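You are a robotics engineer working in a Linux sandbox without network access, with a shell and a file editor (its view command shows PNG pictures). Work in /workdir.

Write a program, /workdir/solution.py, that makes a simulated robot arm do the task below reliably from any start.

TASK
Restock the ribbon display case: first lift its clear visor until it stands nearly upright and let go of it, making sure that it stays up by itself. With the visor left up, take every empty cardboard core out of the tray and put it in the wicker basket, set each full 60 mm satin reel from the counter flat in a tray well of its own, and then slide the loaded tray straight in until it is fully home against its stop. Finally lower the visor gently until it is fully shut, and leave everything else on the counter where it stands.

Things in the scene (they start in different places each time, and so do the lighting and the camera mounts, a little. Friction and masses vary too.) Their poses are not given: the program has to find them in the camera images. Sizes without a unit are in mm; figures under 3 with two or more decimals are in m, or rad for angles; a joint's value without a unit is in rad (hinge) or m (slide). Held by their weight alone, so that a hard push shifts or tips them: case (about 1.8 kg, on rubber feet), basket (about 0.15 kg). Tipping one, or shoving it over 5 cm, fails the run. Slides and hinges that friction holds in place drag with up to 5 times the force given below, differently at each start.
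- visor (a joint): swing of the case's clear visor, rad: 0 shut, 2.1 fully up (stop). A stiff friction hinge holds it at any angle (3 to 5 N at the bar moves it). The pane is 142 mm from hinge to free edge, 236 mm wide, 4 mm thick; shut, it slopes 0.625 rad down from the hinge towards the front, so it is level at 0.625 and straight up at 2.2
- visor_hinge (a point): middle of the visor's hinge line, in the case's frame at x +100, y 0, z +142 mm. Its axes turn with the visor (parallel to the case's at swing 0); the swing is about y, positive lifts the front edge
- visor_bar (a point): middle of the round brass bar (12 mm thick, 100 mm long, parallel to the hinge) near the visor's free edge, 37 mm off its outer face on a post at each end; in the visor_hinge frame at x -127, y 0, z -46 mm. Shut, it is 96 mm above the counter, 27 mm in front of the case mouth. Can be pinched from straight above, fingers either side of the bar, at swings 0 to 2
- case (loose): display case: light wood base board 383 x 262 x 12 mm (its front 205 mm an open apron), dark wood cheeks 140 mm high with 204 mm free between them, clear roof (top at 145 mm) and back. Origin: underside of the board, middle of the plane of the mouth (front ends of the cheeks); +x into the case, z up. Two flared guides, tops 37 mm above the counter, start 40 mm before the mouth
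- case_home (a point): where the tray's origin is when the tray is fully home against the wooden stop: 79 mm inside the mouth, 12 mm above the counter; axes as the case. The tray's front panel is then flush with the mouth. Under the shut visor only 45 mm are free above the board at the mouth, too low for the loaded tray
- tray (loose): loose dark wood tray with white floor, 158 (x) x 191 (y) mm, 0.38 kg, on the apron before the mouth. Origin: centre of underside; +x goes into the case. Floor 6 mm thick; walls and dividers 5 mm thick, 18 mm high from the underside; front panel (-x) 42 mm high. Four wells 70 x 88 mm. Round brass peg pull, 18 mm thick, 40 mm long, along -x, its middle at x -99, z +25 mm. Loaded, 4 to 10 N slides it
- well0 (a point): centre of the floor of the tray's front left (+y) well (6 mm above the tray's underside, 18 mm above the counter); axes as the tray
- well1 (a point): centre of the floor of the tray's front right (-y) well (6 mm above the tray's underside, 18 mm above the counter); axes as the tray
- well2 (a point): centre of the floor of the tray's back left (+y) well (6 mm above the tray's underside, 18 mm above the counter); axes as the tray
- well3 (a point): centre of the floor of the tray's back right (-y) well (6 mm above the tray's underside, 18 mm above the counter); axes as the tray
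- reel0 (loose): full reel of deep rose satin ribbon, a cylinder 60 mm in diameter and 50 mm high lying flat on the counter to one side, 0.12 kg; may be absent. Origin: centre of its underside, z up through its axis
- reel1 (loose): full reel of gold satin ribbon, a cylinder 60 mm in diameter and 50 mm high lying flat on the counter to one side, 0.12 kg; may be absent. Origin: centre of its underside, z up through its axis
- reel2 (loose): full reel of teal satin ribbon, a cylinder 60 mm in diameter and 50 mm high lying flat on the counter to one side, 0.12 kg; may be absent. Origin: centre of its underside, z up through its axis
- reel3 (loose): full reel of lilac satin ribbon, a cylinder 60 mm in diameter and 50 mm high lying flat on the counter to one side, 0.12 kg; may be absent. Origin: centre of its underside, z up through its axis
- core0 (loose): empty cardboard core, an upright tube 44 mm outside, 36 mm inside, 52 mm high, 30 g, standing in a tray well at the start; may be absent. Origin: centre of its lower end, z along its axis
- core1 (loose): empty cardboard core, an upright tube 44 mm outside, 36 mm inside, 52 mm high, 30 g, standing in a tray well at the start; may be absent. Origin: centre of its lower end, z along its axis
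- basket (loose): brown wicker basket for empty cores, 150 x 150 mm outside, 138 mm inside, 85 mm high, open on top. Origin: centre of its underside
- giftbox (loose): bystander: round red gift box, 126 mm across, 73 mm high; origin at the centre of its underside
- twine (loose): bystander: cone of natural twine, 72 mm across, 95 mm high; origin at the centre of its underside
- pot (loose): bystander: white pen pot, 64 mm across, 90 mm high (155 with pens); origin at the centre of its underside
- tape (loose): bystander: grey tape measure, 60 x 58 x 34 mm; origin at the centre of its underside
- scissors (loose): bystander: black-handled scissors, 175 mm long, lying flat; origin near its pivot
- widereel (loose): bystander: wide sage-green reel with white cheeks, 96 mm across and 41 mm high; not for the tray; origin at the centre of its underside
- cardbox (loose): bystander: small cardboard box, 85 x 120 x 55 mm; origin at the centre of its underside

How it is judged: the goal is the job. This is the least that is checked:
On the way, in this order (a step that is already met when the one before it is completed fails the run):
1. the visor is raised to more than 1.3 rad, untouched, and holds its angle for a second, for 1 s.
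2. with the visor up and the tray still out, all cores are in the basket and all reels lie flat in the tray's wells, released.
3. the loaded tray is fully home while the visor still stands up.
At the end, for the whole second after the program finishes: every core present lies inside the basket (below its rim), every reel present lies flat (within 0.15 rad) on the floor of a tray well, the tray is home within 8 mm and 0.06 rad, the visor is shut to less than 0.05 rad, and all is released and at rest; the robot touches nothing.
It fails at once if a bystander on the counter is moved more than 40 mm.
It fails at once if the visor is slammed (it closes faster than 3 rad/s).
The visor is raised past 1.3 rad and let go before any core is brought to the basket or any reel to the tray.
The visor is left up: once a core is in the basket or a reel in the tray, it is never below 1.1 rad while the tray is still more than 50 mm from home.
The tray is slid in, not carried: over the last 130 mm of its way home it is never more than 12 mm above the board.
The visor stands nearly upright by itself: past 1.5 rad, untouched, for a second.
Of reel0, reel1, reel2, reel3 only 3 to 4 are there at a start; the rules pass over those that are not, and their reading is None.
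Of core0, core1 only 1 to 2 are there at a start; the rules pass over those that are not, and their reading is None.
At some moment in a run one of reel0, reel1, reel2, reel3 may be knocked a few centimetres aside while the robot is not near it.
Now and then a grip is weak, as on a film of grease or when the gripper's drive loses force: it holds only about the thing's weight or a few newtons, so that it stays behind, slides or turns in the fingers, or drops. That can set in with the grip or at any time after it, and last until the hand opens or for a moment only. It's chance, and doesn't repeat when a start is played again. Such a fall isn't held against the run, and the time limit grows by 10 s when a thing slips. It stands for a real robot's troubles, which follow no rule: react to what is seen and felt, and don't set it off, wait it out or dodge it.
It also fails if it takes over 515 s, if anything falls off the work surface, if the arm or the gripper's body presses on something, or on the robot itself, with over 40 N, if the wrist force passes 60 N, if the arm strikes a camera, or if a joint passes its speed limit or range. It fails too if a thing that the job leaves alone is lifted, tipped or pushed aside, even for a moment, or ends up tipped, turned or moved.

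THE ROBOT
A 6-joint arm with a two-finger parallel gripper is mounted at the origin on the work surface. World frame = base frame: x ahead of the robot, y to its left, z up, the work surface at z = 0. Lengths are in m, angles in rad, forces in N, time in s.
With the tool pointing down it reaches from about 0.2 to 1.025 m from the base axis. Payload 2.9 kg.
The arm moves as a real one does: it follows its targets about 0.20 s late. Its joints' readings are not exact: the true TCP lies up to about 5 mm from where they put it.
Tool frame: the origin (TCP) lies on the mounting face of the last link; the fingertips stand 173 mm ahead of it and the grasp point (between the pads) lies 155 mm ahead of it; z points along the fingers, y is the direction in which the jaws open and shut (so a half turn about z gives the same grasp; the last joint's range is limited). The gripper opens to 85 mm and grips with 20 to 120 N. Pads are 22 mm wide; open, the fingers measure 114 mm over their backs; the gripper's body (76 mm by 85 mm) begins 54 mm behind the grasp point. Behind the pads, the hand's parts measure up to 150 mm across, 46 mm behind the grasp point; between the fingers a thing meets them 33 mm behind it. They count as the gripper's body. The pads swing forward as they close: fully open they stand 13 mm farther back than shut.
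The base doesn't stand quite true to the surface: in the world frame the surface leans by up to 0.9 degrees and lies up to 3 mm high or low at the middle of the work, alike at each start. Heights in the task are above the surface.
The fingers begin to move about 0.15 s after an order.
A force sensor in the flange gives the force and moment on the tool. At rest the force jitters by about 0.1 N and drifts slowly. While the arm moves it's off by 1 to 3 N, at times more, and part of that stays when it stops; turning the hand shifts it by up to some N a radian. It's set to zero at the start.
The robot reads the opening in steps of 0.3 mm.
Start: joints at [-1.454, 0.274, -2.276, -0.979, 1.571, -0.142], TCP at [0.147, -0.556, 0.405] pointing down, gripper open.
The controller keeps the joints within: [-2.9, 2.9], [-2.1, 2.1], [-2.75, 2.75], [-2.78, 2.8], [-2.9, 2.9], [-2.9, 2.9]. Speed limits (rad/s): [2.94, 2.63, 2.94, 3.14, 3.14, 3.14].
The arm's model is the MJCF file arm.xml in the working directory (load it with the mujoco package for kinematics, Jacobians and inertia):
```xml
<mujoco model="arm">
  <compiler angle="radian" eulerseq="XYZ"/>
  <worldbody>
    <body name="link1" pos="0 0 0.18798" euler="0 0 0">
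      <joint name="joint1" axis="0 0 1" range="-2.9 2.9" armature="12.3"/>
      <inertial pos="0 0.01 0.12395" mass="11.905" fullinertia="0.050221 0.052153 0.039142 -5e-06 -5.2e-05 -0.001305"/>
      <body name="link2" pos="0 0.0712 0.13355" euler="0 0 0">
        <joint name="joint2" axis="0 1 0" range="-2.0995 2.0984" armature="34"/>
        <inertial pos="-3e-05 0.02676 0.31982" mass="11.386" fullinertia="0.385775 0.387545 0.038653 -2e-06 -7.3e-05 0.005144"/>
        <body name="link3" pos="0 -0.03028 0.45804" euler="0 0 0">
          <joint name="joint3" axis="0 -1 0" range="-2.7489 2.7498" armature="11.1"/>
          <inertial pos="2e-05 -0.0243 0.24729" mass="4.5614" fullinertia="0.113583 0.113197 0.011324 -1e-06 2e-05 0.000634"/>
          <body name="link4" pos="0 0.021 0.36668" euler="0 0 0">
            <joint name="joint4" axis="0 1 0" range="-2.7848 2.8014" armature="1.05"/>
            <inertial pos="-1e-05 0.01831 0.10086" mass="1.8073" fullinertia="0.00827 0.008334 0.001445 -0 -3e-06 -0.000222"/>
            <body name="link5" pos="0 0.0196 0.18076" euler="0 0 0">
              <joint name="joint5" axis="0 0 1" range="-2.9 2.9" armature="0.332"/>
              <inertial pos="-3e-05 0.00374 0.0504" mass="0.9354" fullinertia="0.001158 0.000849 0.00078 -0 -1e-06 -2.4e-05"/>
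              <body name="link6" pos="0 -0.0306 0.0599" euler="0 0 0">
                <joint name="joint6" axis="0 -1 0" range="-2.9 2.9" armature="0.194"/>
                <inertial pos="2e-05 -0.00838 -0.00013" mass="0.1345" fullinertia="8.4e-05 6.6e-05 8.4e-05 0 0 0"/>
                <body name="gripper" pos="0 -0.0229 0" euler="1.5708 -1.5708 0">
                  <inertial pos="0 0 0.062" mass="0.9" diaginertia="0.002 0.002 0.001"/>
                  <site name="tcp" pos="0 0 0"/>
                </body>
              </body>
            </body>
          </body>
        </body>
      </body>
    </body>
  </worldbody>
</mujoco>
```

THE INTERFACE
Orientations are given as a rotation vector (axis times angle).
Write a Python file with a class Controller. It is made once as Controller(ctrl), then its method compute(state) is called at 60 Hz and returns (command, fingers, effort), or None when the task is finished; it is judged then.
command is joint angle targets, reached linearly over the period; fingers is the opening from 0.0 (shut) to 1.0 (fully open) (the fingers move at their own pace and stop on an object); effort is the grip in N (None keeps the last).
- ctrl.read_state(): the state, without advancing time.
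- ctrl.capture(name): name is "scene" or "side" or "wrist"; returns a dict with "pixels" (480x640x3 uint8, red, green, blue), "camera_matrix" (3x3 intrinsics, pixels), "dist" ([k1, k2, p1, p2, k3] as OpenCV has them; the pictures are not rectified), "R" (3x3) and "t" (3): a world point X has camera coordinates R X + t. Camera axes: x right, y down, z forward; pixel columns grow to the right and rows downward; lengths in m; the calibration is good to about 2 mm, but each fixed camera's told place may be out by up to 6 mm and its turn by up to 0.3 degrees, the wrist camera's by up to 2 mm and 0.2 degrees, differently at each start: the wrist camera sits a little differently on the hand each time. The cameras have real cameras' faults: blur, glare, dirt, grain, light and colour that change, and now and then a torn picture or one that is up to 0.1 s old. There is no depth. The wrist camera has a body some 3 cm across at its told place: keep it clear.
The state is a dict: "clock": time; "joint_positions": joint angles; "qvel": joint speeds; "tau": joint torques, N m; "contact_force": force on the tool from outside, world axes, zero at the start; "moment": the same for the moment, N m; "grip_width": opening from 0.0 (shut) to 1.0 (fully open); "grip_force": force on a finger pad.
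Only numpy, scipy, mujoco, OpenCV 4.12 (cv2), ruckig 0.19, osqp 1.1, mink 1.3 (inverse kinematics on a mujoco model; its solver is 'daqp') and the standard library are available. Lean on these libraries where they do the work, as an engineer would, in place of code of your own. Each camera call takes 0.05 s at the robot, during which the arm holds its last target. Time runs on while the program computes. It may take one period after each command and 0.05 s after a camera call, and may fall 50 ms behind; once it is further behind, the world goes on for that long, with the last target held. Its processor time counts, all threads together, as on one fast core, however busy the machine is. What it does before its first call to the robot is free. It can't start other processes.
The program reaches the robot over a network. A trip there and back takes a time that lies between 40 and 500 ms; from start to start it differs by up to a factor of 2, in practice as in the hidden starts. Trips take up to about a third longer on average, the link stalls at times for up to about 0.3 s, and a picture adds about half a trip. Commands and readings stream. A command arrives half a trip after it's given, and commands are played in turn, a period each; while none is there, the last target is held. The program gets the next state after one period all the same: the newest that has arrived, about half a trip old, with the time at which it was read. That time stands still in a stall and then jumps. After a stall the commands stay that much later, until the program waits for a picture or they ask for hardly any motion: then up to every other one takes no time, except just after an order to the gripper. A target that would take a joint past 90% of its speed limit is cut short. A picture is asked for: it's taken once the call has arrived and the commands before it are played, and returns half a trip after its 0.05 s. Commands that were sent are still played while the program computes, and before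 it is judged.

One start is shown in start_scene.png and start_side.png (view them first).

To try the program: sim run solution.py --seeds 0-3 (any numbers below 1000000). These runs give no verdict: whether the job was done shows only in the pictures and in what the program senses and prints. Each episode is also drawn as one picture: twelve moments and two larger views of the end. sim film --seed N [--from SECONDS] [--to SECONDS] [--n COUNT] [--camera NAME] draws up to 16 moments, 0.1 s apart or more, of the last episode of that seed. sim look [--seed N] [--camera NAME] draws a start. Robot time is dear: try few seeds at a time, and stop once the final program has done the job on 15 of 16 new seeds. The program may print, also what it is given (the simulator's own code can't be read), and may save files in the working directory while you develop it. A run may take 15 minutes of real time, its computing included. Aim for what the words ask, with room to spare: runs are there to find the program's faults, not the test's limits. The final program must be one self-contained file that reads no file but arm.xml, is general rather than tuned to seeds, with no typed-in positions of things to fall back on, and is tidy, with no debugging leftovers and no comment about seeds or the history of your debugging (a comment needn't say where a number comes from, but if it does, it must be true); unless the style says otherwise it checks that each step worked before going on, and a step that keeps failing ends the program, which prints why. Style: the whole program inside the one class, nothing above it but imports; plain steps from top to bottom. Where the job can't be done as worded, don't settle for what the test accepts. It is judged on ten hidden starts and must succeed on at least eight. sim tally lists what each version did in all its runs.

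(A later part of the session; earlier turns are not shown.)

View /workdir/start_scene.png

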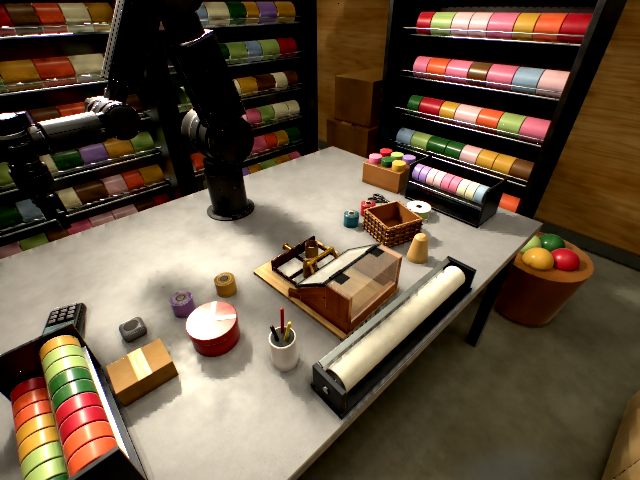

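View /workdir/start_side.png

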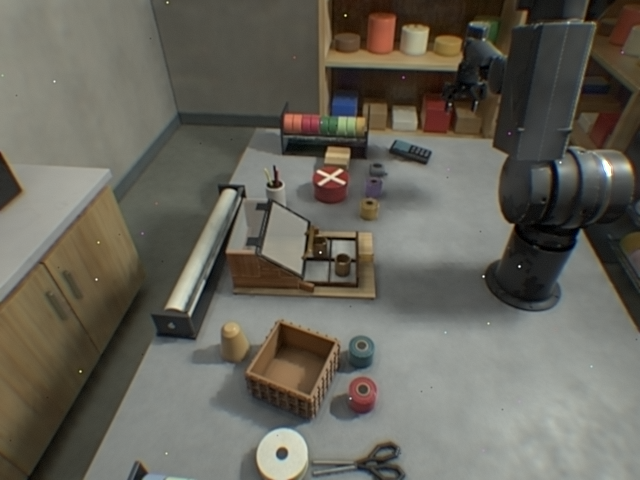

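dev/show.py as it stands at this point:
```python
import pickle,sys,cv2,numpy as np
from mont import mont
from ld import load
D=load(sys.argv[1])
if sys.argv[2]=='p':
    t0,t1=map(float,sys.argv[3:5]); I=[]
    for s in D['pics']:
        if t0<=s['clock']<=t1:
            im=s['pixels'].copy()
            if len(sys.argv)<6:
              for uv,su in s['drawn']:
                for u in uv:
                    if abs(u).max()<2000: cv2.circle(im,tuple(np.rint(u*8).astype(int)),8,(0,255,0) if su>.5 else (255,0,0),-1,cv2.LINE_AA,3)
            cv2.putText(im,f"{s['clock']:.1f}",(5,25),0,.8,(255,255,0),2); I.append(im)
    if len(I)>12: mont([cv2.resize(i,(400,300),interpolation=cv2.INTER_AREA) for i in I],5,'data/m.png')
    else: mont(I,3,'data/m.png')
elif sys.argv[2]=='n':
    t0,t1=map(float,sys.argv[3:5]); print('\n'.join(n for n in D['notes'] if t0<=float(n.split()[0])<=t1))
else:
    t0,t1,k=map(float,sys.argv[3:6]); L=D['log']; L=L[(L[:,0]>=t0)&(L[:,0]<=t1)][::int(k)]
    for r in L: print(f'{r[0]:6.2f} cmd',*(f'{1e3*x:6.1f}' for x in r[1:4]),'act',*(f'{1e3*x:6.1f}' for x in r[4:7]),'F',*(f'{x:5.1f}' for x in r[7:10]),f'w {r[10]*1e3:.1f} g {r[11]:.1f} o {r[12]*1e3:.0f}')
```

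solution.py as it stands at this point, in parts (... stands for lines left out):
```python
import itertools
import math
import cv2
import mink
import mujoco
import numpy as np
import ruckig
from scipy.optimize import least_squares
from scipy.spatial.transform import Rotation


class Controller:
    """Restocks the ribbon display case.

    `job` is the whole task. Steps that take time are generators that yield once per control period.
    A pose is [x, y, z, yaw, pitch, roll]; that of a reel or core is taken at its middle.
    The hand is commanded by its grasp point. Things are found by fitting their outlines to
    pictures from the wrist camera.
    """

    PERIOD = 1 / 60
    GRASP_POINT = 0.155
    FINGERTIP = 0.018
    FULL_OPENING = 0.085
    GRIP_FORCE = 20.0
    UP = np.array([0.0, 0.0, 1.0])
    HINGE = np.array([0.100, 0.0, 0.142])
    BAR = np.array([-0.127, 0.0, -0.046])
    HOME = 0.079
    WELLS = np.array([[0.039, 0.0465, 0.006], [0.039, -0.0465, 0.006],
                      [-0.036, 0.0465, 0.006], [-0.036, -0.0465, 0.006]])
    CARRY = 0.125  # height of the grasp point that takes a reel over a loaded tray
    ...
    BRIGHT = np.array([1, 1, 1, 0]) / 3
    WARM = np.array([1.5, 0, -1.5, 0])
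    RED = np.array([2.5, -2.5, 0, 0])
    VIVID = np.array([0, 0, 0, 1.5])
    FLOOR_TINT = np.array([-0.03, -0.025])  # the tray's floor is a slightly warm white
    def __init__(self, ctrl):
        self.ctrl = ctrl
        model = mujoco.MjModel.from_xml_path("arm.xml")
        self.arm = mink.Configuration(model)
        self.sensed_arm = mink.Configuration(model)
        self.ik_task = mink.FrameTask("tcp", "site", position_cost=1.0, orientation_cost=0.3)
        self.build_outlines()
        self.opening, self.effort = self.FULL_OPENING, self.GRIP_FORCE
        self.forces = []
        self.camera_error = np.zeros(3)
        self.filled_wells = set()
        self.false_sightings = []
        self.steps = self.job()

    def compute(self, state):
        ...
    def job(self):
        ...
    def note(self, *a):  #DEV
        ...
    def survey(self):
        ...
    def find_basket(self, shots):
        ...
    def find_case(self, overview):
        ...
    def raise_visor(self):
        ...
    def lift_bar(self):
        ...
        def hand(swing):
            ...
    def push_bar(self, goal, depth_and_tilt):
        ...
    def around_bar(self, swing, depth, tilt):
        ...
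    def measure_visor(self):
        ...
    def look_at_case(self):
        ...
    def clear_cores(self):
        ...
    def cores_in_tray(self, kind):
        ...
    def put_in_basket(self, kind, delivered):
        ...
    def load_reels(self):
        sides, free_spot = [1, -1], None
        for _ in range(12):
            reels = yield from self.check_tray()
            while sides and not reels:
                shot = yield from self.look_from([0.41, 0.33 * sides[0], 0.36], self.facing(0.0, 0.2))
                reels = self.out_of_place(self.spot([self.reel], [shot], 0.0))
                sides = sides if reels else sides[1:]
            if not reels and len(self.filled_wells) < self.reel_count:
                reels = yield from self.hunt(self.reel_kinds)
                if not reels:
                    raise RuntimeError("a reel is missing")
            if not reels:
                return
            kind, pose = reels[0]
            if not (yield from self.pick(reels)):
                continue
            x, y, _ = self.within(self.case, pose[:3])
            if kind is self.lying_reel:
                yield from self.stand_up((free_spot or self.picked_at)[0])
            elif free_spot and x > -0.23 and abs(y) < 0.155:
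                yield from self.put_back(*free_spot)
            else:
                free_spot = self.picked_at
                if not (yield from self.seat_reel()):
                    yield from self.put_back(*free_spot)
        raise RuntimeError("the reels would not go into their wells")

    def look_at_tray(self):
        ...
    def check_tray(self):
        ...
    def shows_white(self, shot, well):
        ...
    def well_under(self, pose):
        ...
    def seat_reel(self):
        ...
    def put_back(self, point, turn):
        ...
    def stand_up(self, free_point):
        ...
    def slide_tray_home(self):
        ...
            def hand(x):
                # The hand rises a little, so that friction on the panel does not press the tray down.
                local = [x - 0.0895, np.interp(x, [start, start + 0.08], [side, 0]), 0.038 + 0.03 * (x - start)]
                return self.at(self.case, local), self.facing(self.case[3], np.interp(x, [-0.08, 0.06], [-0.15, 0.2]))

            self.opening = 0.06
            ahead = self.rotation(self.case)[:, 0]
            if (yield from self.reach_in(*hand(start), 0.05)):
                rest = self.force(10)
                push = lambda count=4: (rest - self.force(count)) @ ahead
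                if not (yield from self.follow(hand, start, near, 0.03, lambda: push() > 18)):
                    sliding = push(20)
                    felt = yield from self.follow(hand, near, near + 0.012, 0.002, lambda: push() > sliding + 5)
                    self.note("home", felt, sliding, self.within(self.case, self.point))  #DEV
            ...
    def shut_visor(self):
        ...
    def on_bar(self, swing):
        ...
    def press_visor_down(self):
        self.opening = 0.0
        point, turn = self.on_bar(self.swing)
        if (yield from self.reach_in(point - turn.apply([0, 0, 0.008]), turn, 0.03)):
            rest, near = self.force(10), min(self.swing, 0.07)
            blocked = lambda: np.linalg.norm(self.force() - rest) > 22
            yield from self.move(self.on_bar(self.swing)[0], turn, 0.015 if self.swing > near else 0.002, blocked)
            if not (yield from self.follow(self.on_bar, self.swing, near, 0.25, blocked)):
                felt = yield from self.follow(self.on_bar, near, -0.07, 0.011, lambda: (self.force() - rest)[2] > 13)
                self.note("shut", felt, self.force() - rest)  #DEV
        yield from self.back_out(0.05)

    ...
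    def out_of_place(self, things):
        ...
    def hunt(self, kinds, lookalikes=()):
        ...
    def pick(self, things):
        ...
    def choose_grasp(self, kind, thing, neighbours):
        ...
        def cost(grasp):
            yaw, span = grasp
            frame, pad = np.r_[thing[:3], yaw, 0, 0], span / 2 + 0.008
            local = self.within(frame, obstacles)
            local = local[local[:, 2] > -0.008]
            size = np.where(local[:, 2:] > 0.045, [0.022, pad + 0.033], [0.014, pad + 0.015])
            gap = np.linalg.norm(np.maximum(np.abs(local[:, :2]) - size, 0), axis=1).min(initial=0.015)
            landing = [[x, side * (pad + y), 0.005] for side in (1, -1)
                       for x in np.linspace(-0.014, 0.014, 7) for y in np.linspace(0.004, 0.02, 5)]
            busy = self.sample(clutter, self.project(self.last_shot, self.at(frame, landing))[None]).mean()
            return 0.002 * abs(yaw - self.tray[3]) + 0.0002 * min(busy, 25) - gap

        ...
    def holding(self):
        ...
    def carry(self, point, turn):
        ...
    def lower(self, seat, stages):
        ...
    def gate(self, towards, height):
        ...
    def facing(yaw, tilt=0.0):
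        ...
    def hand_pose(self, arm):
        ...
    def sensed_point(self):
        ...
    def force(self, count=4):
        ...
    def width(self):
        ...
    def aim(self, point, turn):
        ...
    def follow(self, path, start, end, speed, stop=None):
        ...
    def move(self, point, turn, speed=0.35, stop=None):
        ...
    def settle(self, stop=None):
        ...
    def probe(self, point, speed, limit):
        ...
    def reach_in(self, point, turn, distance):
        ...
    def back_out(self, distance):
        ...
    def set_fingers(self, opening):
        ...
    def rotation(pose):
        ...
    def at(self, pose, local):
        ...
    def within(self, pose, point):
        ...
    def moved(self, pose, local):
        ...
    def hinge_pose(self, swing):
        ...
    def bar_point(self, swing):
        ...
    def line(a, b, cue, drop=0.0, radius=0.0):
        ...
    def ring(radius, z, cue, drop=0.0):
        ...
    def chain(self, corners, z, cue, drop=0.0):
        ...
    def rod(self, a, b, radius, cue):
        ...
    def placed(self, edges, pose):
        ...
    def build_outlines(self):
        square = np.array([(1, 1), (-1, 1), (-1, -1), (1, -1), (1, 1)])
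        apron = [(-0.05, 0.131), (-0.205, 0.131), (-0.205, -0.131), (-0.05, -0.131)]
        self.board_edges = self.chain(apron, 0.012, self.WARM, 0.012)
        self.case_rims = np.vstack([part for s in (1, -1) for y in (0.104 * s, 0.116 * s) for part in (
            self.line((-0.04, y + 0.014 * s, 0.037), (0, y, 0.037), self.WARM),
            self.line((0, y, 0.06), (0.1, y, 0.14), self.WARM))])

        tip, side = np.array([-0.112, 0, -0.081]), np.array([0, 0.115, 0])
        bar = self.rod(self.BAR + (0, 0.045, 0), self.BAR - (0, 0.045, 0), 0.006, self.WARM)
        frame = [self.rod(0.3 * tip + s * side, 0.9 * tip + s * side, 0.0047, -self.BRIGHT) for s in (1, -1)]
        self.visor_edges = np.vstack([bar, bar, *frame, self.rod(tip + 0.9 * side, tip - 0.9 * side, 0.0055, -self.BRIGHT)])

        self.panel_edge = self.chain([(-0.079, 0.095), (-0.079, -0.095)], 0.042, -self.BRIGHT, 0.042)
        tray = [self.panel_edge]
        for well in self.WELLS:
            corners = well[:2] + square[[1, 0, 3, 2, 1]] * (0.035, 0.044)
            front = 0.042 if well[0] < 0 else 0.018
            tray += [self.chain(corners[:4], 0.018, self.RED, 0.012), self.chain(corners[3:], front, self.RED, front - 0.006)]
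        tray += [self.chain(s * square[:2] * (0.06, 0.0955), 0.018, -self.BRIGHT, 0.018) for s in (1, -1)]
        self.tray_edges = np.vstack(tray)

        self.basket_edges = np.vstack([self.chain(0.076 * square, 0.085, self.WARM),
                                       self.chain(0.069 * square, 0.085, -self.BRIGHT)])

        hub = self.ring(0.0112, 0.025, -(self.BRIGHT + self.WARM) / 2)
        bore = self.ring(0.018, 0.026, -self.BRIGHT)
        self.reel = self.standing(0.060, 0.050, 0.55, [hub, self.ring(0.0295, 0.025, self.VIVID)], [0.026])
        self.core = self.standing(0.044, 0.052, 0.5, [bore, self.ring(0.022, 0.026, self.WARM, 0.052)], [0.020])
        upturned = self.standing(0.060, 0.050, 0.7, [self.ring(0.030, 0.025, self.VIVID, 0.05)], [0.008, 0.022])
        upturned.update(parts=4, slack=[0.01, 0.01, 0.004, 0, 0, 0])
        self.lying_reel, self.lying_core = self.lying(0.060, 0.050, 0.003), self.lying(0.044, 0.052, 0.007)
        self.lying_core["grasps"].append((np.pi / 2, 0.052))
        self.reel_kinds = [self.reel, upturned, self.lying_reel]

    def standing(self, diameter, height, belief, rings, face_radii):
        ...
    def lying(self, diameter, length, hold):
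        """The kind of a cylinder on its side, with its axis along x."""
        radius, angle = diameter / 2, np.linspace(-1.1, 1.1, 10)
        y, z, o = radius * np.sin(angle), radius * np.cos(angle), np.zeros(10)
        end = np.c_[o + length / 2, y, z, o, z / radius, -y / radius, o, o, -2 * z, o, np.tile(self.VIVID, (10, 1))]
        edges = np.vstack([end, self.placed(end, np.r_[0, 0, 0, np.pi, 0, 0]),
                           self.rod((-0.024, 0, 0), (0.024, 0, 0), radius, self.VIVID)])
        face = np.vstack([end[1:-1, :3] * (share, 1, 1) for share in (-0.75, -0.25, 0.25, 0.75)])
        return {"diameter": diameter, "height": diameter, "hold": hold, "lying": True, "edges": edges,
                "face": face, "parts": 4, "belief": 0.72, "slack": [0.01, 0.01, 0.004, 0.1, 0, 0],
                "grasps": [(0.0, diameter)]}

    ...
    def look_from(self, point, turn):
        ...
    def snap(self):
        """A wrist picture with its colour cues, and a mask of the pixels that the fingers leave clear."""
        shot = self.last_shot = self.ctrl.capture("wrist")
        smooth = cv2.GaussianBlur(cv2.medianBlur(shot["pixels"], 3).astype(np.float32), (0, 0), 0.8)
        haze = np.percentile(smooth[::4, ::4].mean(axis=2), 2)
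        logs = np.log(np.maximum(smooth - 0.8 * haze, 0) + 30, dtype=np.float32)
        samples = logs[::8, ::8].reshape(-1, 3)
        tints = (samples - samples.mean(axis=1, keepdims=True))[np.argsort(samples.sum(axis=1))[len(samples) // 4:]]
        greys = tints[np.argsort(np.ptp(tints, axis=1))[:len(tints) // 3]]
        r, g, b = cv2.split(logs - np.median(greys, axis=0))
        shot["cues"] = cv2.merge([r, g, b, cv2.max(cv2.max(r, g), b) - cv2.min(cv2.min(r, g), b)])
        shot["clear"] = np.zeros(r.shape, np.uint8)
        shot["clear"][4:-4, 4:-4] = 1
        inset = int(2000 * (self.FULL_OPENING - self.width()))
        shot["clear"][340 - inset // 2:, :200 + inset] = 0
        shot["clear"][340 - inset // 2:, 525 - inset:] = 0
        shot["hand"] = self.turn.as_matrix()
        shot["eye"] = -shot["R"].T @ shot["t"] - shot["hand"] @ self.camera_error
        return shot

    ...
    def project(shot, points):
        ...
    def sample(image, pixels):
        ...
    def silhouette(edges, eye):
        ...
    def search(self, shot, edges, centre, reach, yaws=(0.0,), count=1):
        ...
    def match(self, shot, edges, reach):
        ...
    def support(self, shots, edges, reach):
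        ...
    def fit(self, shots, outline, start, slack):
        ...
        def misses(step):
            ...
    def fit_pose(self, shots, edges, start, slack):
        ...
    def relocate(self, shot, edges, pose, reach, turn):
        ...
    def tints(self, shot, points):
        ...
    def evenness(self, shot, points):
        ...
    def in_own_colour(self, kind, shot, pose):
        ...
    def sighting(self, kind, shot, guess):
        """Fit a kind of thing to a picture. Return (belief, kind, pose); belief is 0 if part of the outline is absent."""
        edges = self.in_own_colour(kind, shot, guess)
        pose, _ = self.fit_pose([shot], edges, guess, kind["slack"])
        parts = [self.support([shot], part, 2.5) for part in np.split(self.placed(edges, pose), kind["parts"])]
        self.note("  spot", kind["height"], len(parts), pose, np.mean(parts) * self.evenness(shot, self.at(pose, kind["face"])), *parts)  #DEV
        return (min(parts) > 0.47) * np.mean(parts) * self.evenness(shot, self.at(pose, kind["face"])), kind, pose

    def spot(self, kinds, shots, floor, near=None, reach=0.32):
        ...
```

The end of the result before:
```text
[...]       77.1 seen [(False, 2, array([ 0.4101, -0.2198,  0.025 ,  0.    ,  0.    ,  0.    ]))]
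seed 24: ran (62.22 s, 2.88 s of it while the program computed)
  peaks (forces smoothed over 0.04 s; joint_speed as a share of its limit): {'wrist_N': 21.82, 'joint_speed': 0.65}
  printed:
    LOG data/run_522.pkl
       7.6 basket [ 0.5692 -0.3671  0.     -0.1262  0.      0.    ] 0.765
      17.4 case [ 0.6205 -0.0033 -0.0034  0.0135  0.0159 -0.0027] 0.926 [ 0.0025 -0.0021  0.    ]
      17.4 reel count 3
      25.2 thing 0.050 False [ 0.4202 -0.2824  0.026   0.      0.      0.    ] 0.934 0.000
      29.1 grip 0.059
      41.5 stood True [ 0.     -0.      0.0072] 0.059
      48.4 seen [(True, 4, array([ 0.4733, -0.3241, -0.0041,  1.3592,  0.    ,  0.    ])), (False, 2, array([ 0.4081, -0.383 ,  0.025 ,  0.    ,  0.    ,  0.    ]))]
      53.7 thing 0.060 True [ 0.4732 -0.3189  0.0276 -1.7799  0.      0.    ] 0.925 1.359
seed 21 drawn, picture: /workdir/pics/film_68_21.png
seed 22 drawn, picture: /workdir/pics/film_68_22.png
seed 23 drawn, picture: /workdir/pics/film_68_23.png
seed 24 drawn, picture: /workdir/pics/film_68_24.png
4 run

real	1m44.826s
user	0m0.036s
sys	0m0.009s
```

```bash
cd /workdir && python dev/show.py 523 p 50 60; cp data/m.png data/m0.png; python dev/show.py 522 p 46 60; python dev/show.py 523 n 52 60 | cut -c1-150; python dev/show.py 522 l 53 58 12; python -c "
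import cv2,numpy as np
a,b=cv2.imread('data/m0.png'),cv2.imread('data/m.png'); cv2.imwrite('data/m.png',np.vstack([a,b]))"; sim film --seed 23 --from 58 --to 76 --n 8 --camera side
```

View /workdir/data/m.png

```text
  52.8   spot 0.050 2 [0.4577 0.357  0.025  0.     0.     0.    ] 1.000 1.000 1.000
  52.8   spot 0.050 2 [0.5423 0.0883 0.025  0.     0.     0.    ] 0.242 0.713 0.478
  52.8   spot 0.050 2 [0.5307 0.4261 0.025  0.     0.     0.    ] 0.115 0.369 0.062
  52.8   spot 0.050 2 [0.4705 0.0785 0.025  0.     0.     0.    ] 0.264 0.273 0.531
  52.8   spot 0.050 2 [0.3759 0.2561 0.025  0.     0.     0.    ] 0.173 0.582 0.000
  52.8   spot 0.050 2 [0.5049 0.14   0.025  0.     0.     0.    ] 0.188 0.407 0.141
  52.8   spot 0.050 2 [0.5974 0.1326 0.025  0.     0.     0.    ] 0.052 0.376 0.174
  52.8   spot 0.050 4 [0.4579 0.3571 0.0216 0.     0.     0.    ] 0.000 1.000 1.000 0.860 0.500
  52.8   spot 0.050 4 [ 0.3855  0.2439 -0.0272  0.      0.      0.    ] 0.486 0.727 0.836 0.835 0.791
  52.8   spot 0.050 4 [0.4696 0.0787 0.0242 0.     0.     0.    ] 0.430 0.472 0.431 0.875 0.617
  52.8   spot 0.050 4 [0.5436 0.0998 0.0378 0.     0.     0.    ] 0.161 0.415 0.096 0.250 0.664
  52.8   spot 0.050 4 [0.5408 0.4426 0.0247 0.     0.     0.    ] 0.262 0.494 0.500 0.250 0.000
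  52.8   spot 0.050 4 [0.4789 0.1446 0.0254 0.     0.     0.    ] 0.260 0.210 0.375 0.250 0.220
  52.8   spot 0.050 4 [0.4752 0.1079 0.0279 0.     0.     0.    ] 0.306 0.310 0.250 0.250 0.562
  52.8   spot 0.060 4 [ 0.39    0.2454  0.0105 -1.2854  0.      0.    ] 0.811 0.990 1.000 1.000 1.000
  52.8   spot 0.060 4 [ 0.4577  0.3615  0.0189 -1.0297  0.      0.    ] 0.506 0.559 0.500 0.884 0.756
  52.8   spot 0.060 4 [ 0.4697  0.0666  0.0299 -1.6928  0.      0.    ] 0.365 0.146 0.348 1.000 0.732
  52.8   spot 0.060 4 [ 0.5532  0.0907  0.0301 -1.3241  0.      0.    ] 0.198 0.587 0.000 0.800 0.200
  52.8   spot 0.060 4 [ 0.4791  0.1389  0.0296 -1.7042  0.      0.    ] 0.541 0.100 0.900 1.000 0.166
  52.8   spot 0.060 4 [ 0.543   0.4453  0.0305 -0.5118  0.      0.    ] 0.284 0.000 0.600 0.000 0.700
  52.8   spot 0.060 4 [ 0.4765  0.1169  0.0517 -1.7174  0.      0.    ] 0.505 0.230 0.000 1.000 1.000
  52.8   spot 0.060 4 [0.3929 0.2438 0.015  0.2779 0.     0.    ] 0.481 0.900 0.900 0.000 1.000
  52.8   spot 0.060 4 [ 0.4583  0.3603  0.0292 -0.4423  0.      0.    ] 0.341 0.503 0.400 0.581 0.500
  52.8   spot 0.060 4 [ 0.5498  0.0682 -0.0075 -0.2447  0.      0.    ] 0.230 0.842 0.000 0.500 0.500
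  52.8   spot 0.060 4 [ 0.4624  0.0544 -0.0126 -0.1464  0.      0.    ] 0.520 0.800 1.000 0.900 0.472
  52.8   spot 0.060 4 [ 0.5395  0.4489  0.03   -0.2582  0.      0.    ] 0.333 0.100 1.000 0.033 0.997
  52.8   spot 0.060 4 [ 0.4746  0.1392  0.0296 -0.1391  0.      0.    ] 0.570 0.281 1.000 0.000 1.000
  52.8   spot 0.060 4 [ 0.577   0.4653  0.0295 -0.226   0.      0.    ] 0.058 0.096 0.033 0.729 0.209
  52.8   spot 0.060 4 [0.4691 0.0651 0.0305 1.4173 0.     0.    ] 0.306 0.243 0.132 0.800 1.000
  52.8   spot 0.060 4 [0.4554 0.3602 0.0246 0.7148 0.     0.    ] 0.413 0.361 0.726 0.717 0.600
  52.8   spot 0.060 4 [0.393  0.2438 0.0161 0.2966 0.     0.    ] 0.438 0.900 0.900 0.000 1.000
  52.8   spot 0.060 4 [0.4789 0.1345 0.0574 1.4071 0.     0.    ] 0.543 0.299 0.177 0.843 1.000
  52.8   spot 0.060 4 [0.5434 0.4475 0.0296 1.332  0.     0.    ] 0.304 0.442 0.054 0.000 1.000
  52.8   spot 0.060 4 [0.5448 0.0886 0.0289 1.3767 0.     0.    ] 0.234 0.100 0.400 1.000 0.000
  52.8   spot 0.060 4 [0.5142 0.3313 0.0298 1.3544 0.     0.    ] 0.446 0.000 0.751 0.135 0.900
  52.8 seen [(True, 4, array([ 0.39  ,  0.2454,  0.0105, -1.2854,  0.    ,  0.    ])), (False, 2, array([0.4577, 0.357 , 0.025 , 0.    , 0.    , 0.   
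  56.2   spot 0.060 4 [ 0.3925  0.2498  0.0123 -1.2869  0.      0.    ] 0.682 0.997 1.000 0.800 1.000
  56.2   spot 0.060 4 [0.3948 0.2543 0.0062 0.3134 0.     0.    ] 0.283 0.800 0.284 0.900 0.800
  56.2   spot 0.060 4 [0.3928 0.2512 0.0171 0.4196 0.     0.    ] 0.532 0.728 0.594 0.500 0.700
 53.01 cmd  472.5 -319.6   96.4 act  469.2 -353.9  175.0 F   4.9  -2.3   0.7 w 75.9 g 0.0 o 76
 53.20 cmd  472.5 -319.5   96.1 act  473.3 -347.0  156.1 F   4.6  -2.3   0.3 w 75.9 g 0.0 o 76
 53.40 cmd  472.5 -319.5   96.1 act  474.0 -330.4  117.0 F   5.6  -1.9  -0.8 w 75.9 g 0.0 o 76
 53.60 cmd  472.5 -319.5   96.1 act  473.8 -321.8   97.5 F   4.9  -2.1   0.0 w 75.9 g 0.0 o 76
 54.42 cmd  472.6 -319.5   93.8 act  472.5 -319.5   96.0 F   5.2  -2.5   0.0 w 75.9 g 0.0 o 76
 54.62 cmd  472.6 -319.4   85.8 act  472.5 -319.5   96.0 F   5.6  -2.4   0.0 w 75.9 g 0.0 o 76
 54.83 cmd  472.7 -319.3   77.8 act  472.5 -319.5   96.0 F   5.4  -2.5   0.1 w 75.9 g 0.0 o 76
 55.03 cmd  472.8 -319.3   69.8 act  472.6 -319.5   93.2 F   5.2  -3.1   0.1 w 75.9 g 0.0 o 76
 55.23 cmd  472.9 -319.2   61.8 act  471.6 -318.4   84.2 F   5.6  -1.5   0.3 w 75.9 g 0.2 o 76
 55.43 cmd  473.0 -319.1   53.8 act  470.8 -317.6   75.9 F   5.0  -2.3   0.6 w 75.9 g 0.2 o 76
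 55.62 cmd  473.1 -319.1   45.8 act  471.7 -318.3   68.9 F   4.2  -1.9   0.6 w 75.9 g 0.0 o 76
 55.83 cmd  473.1 -319.0   37.8 act  472.7 -319.0   61.1 F   5.2  -2.3  -0.1 w 75.9 g 0.0 o 76
 56.02 cmd  473.2 -318.9   30.8 act  472.9 -319.0   53.7 F   5.4  -2.2   0.3 w 75.9 g 0.0 o 76
 56.23 cmd  473.2 -318.9   30.6 act  473.1 -319.1   45.6 F   4.9  -1.9  -0.0 w 75.9 g 0.0 o 76
 56.42 cmd  473.2 -318.9   30.6 act  473.2 -319.1   38.0 F   5.0  -2.5   0.4 w 75.9 g 0.0 o 76
 56.63 cmd  473.4 -319.1   35.7 act  473.0 -318.7   31.1 F   4.6  -1.7   2.3 w 75.9 g 1.4 o 76
 56.83 cmd  473.4 -319.2   37.2 act  472.9 -318.7   30.5 F   5.2  -1.5   0.2 w 75.9 g 1.4 o 76
 57.02 cmd  473.4 -319.2   37.2 act  473.0 -318.7   30.5 F   5.1  -1.3  -0.0 w 75.9 g 1.3 o 76
 57.23 cmd  473.4 -319.2   37.2 act  473.0 -318.7   31.6 F   5.5  -2.2  -0.3 w 75.9 g 0.6 o 76
 57.43 cmd  473.4 -319.2   37.2 act  474.6 -320.1   37.0 F   5.0  -2.2  -0.8 w 75.9 g 0.1 o 76
 57.62 cmd  473.4 -319.2   37.2 act  474.6 -320.2   37.5 F   5.5  -2.7  -0.6 w 75.9 g 0.0 o 76
 57.83 cmd  473.4 -319.2   37.2 act  474.5 -320.1   37.6 F   5.2  -2.2  -0.7 w 75.9 g 0.0 o 76
picture: /workdir/pics/part_1_23.png
```

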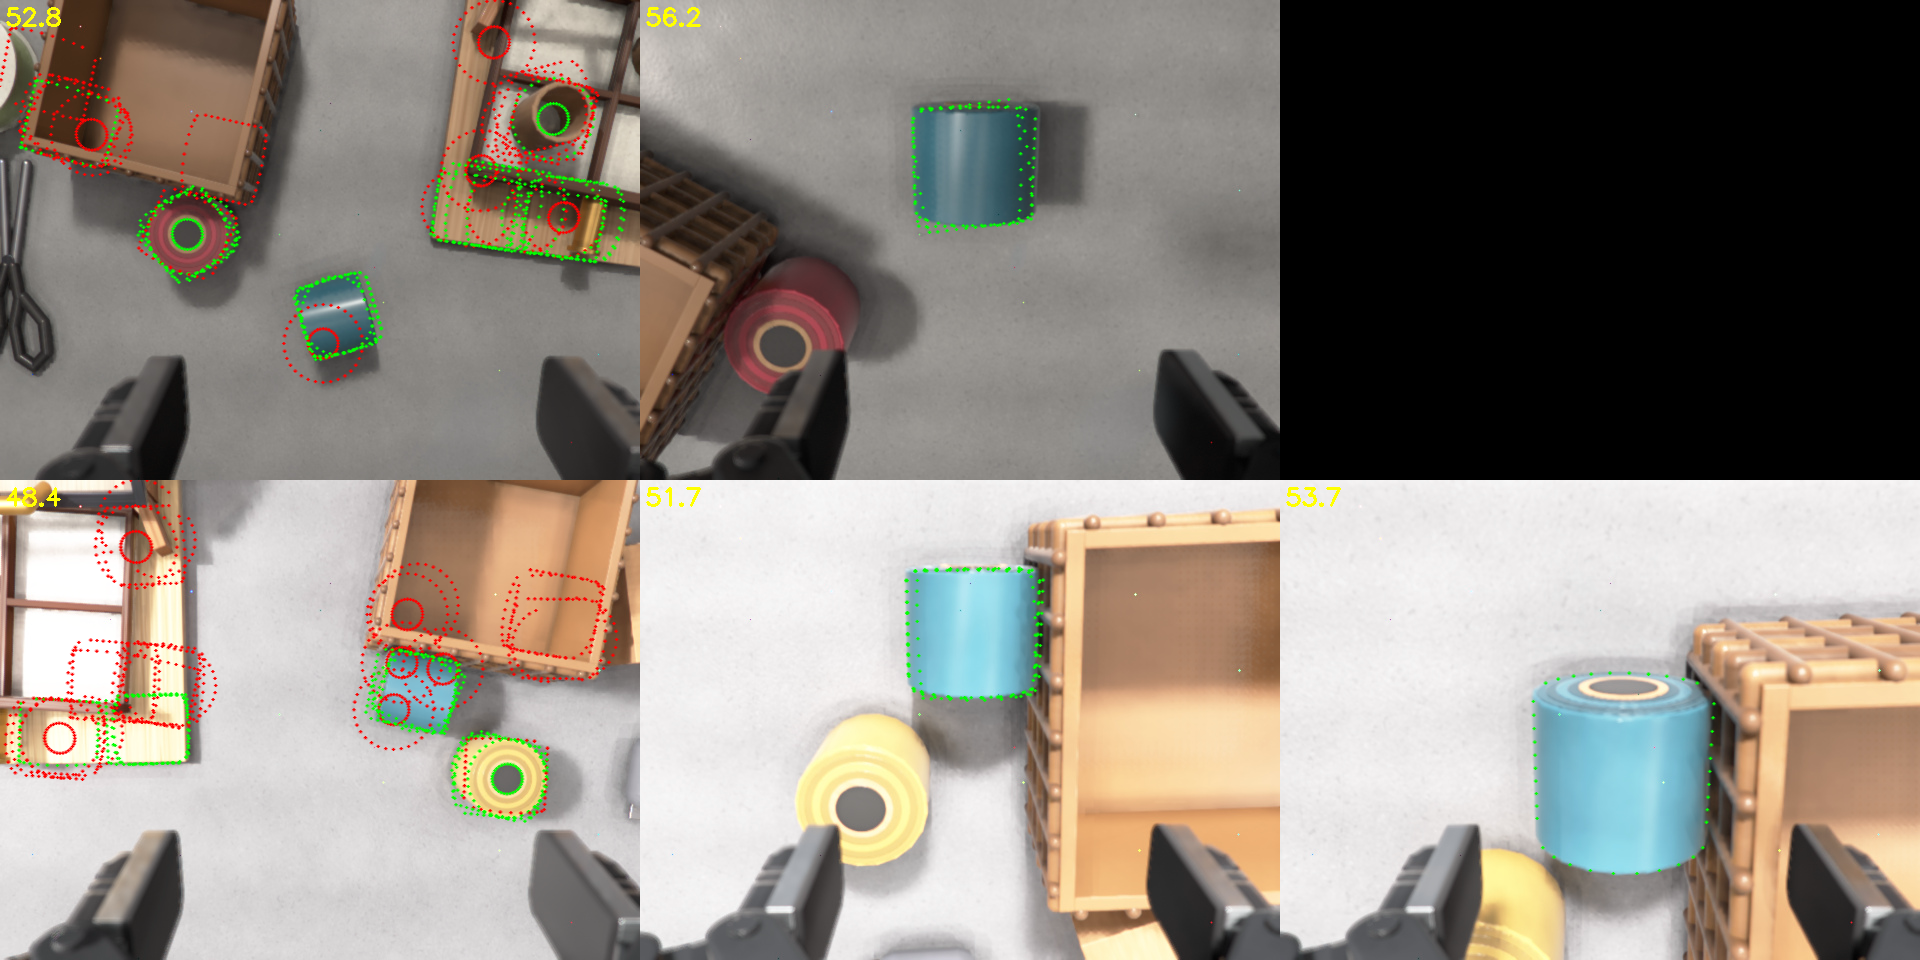

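View /workdir/pics/part_1_23.png

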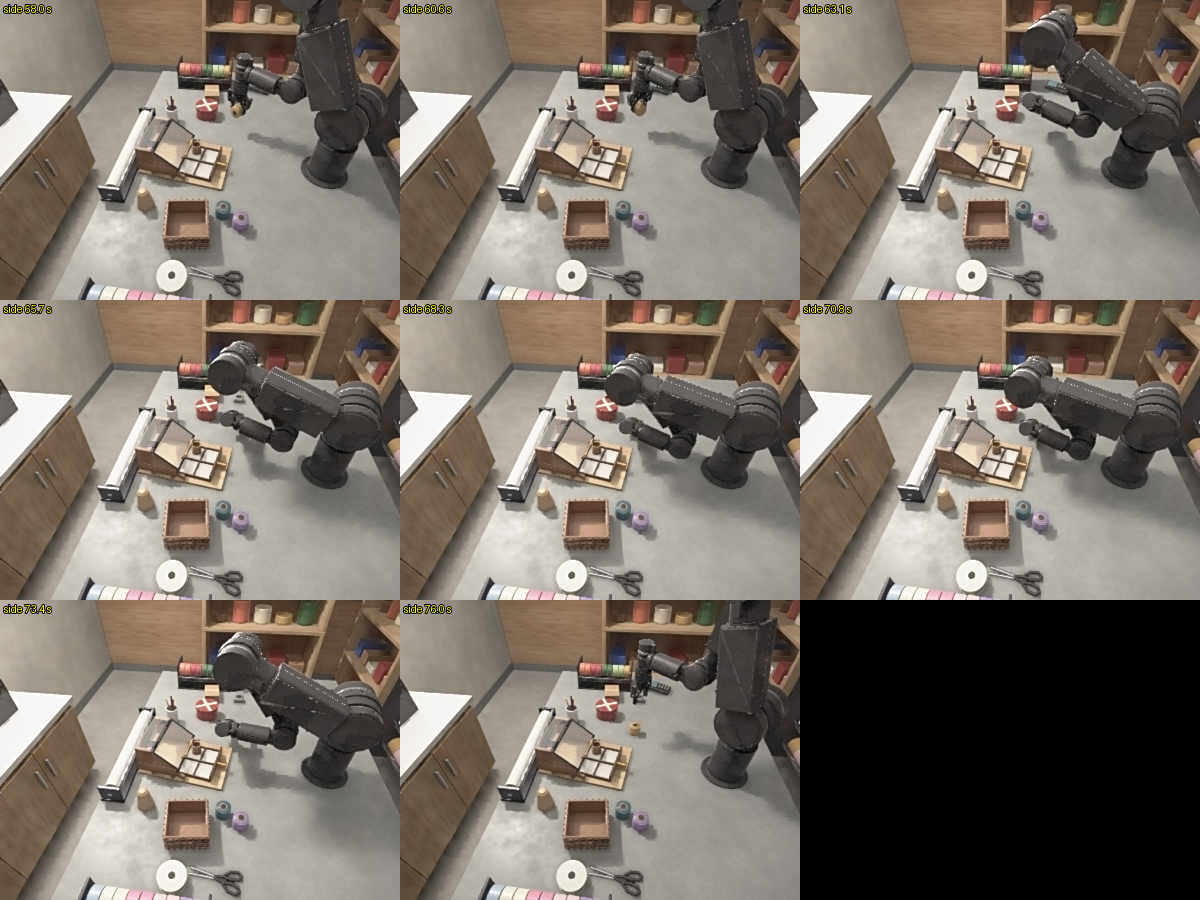

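```bash
cd /workdir && python - <<'E'
s=open('solution.py').read()
def rep(a,b):
    global s
    assert s.count(a)==1,(a,s.count(a)); s=s.replace(a,b)
def sub(a,b,new):
    global s
    i=s.index(a); j=s.index(b,i); s=s[:i]+new+s[j:]
sub("            if kind is self.lying_reel:\n",'        raise RuntimeError("the reels would not','''            standing_free = not kind["lying"] and (x < -0.23 or abs(y) > 0.155)
            if standing_free or not free_spot:
                free_spot = self.picked_at
            if kind["lying"] and self.width() > 0.055:
                yield from self.stand_up(free_spot[0])
            elif kind["lying"]:
                # Held by its ends: lay it down in the open, where it can be gripped across.
                yield from self.put_back(free_spot[0], self.facing(np.pi / 2))
            elif not (standing_free and (yield from self.seat_reel())):
                yield from self.put_back(*free_spot)
''')
rep('''        self.lying_core["grasps"].append((np.pi / 2, 0.052))\n''','')
rep('"grasps": [(0.0, diameter)]}','"grasps": [(0.0, diameter), (np.pi / 2, length)]}')
rep("return 0.002 * abs(yaw - self.tray[3]) + 0.0002 * min(busy, 25) - gap",'return 0.002 * abs(yaw - self.tray[3]) + 0.003 * (span != kind["diameter"]) + 0.0002 * min(busy, 25) - gap')
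rep('"belief": 0.72,','"belief": 0.62,')
rep("min(parts) > 0.47","min(parts) > 0.5")
rep('''                    felt = yield from self.follow(hand, near''','''                    yield from self.follow(hand, near''')
rep('self.note("home", felt, sliding','self.note("home", sliding')
rep('''felt = yield from self.follow(self.on_bar''','''yield from self.follow(self.on_bar''')
rep('self.note("shut", felt, ','self.note("shut", ')
rep('''    A pose is [x, y, z, yaw, pitch, roll]; that of a reel or core is taken at its middle.
''','''    A pose is [x, y, z, yaw, pitch, roll]; that of a reel or core is taken at its middle.
    A thing is a (kind, pose) pair; a fallen reel or core is a kind of its own.
''')
rep("        self.filled_wells = set()\n","        self.filled_wells = set()  # a reel was felt to touch the floor\n        self.taken_wells = set()  # something is seen in them\n")
rep('''        haze = np.percentile''','''        # Take off the haze, and the colour of the light as the greyest of the brighter pixels show it.
        haze = np.percentile''')
open('solution.py','w').write(s)
E
awk 'length>128 && !/#DEV/ {print FILENAME": "FNR": "length": "$0}' solution.py; sed -n 215,345p solution.py
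```

```text
solution.py: 213: 132:             shot = yield from self.look_from(self.at(self.case, [-0.11 - 0.015 * attempt, 0, 0.34]), self.facing(self.case[3], 0.3))
            self.note("case moved", pose - self.case, support)  #DEV
            if support > 0.6:
                self.case = pose
                return shot
        raise RuntimeError("the case cannot be made out")

    # ------------------------------------------------------------------ step 3: cores to the basket

    def clear_cores(self):
        count, delivered, fell_at_basket = 1, 0, False
        for _ in range(8):
            cores = yield from self.cores_in_tray(self.core)
            count = max(count, delivered + len(cores))
            if not cores and delivered < count:
                cores = yield from self.cores_in_tray(self.lying_core)
                cores = cores or (yield from self.hunt([self.core, self.lying_core], [self.reel]))
                if not cores and not fell_at_basket:
                    raise RuntimeError("a core is missing")
            if not cores:
                return
            if (yield from self.pick(cores)):
                if (yield from self.put_in_basket(cores[0][0], delivered)):
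                    delivered += 1
                else:
                    fell_at_basket = np.linalg.norm((self.point - self.basket[:3])[:2]) < 0.09
        raise RuntimeError("the cores keep slipping")

    def cores_in_tray(self, kind):
        for look in (self.look_at_tray, self.look_at_case):
            cores = self.spot([kind], [(yield from look())], self.tray[2] + 0.006, self.tray, 0.12)
            if cores:
                return cores
        return []

    def put_in_basket(self, kind, delivered):
        """Set the held core down in the basket, beside any that is there. False if it fell on the way."""
        turn = self.facing(self.basket[3])
        yield from self.carry(self.gate(self.basket[:3], 0.145), turn)
        for attempt in range(2):
            seat = self.at(self.basket, [0.028 * (-1) ** (delivered + attempt), 0, 0.006 + kind["height"] / 2 + kind["hold"]])
            yield from self.carry(np.r_[self.point[:2], 0.145], self.turn)
            yield from self.carry(np.r_[seat[:2], 0.145], turn)
            yield from self.settle()
            if not attempt and not self.holding():
                return False
            if not (yield from self.lower(seat, ((0.05, 0.06), (0.006, 0.014)))):
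                break
        self.note("delivered", self.point, self.width())  #DEV
        yield from self.set_fingers(self.width() + 0.012)
        yield from self.move(np.r_[self.point[:2], 0.2], self.turn)
        yield from self.move(self.gate(self.point, 0.22), self.turn)
        return True

    # ------------------------------------------------------------------ step 4: reels to the tray

    def load_reels(self):
        sides, free_spot = [1, -1], None
        for _ in range(12):
            reels = yield from self.check_tray()
            while sides and not reels:
                shot = yield from self.look_from([0.41, 0.33 * sides[0], 0.36], self.facing(0.0, 0.2))
                reels = self.out_of_place(self.spot([self.reel], [shot], 0.0))
                sides = sides if reels else sides[1:]
            if not reels and len(self.filled_wells) < self.reel_count:
                reels = yield from self.hunt(self.reel_kinds)
                if not reels:
                    raise RuntimeError("a reel is missing")
            if not reels:
                return
            kind, pose = reels[0]
            if not (yield from self.pick(reels)):
                continue
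            x, y, _ = self.within(self.case, pose[:3])
            standing_free = not kind["lying"] and (x < -0.23 or abs(y) > 0.155)
            if standing_free or not free_spot:
                free_spot = self.picked_at
            if kind["lying"] and self.width() > 0.055:
                yield from self.stand_up(free_spot[0])
            elif kind["lying"]:
                # Held by its ends: lay it down in the open, where it can be gripped across.
                yield from self.put_back(free_spot[0], self.facing(np.pi / 2))
            elif not (standing_free and (yield from self.seat_reel())):
                yield from self.put_back(*free_spot)
        raise RuntimeError("the reels would not go into their wells")

    def look_at_tray(self):
        self.opening = self.FULL_OPENING
        yield from self.move(np.r_[self.point[:2], max(self.point[2], 0.17)], self.turn)
        for attempt in range(3):
            above = self.at(self.tray, [-0.015 * attempt, 0, 0.25 + 0.02 * attempt])
            shot = yield from self.look_from(above, self.facing(self.tray[3]))
            pose, support = self.relocate(shot, self.tray_edges, self.tray, 0.04, 0.16)
            self.note("tray", pose, support)  #DEV
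            if support > 0.3:
                self.tray = pose
                return shot
        raise RuntimeError("the tray cannot be made out")

    def check_tray(self):
        """See which wells are taken, confirm those that count as filled, and return any other reels on the tray."""
        floor = self.tray[2] + 0.006
        for look in (self.look_at_tray, self.look_at_case):
            shot = yield from look()
            reels = self.spot([self.reel], [shot], floor, self.tray, 0.13)
            coloured = {index for index, well in enumerate(self.WELLS) if not self.shows_white(shot, well)}
            self.taken_wells = coloured | {self.well_under(pose) for _, pose in reels} - {None}
            self.note("in tray", self.taken_wells, *[self.within(self.tray, r[:3]) for _, r in reels])  #DEV
            if self.taken_wells == self.filled_wells:
                return self.out_of_place(reels)
        self.filled_wells &= self.taken_wells
        return self.out_of_place(self.spot(self.reel_kinds, [shot], floor, self.tray, 0.13))

    def shows_white(self, shot, well):
        points = self.at(self.tray, well + self.ring(0.021, 0.04, self.VIVID)[:, :3])
        return np.linalg.norm(np.median(self.tints(shot, points), axis=0) - self.FLOOR_TINT) < 0.12

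    def well_under(self, pose):
        offsets = np.abs(self.within(self.tray, pose[:3]) - self.WELLS)[:, :2]
        return next((index for index, offset in enumerate(offsets) if np.all(offset < (0.021, 0.03))), None)

    def seat_reel(self):
        """Carry the held reel to a free well and lower it until it touches. True if that was at the floor's height."""
        free = [index for index in range(len(self.WELLS)) if index not in self.taken_wells]
        if not free:
            raise RuntimeError("there is a reel left but no free well")
        index = min(free, key=lambda i: np.linalg.norm(self.at(self.tray, self.WELLS[i]) - self.point) - 2 * self.WELLS[i, 0])
        seat = self.at(self.tray, self.WELLS[index] + (self.reel["height"] / 2 + self.reel["hold"]) * self.UP)
        yield from self.carry(np.r_[seat[:2], self.CARRY], self.facing(self.tray[3]))
        yield from self.lower(seat, ((0.026, 0.04), (0.005, 0.008), (-0.007, 0.002)))
        self.note("placed", index, self.point - seat, self.width())  #DEV
        if not self.holding() or self.point[2] - seat[2] > 0.009:
```

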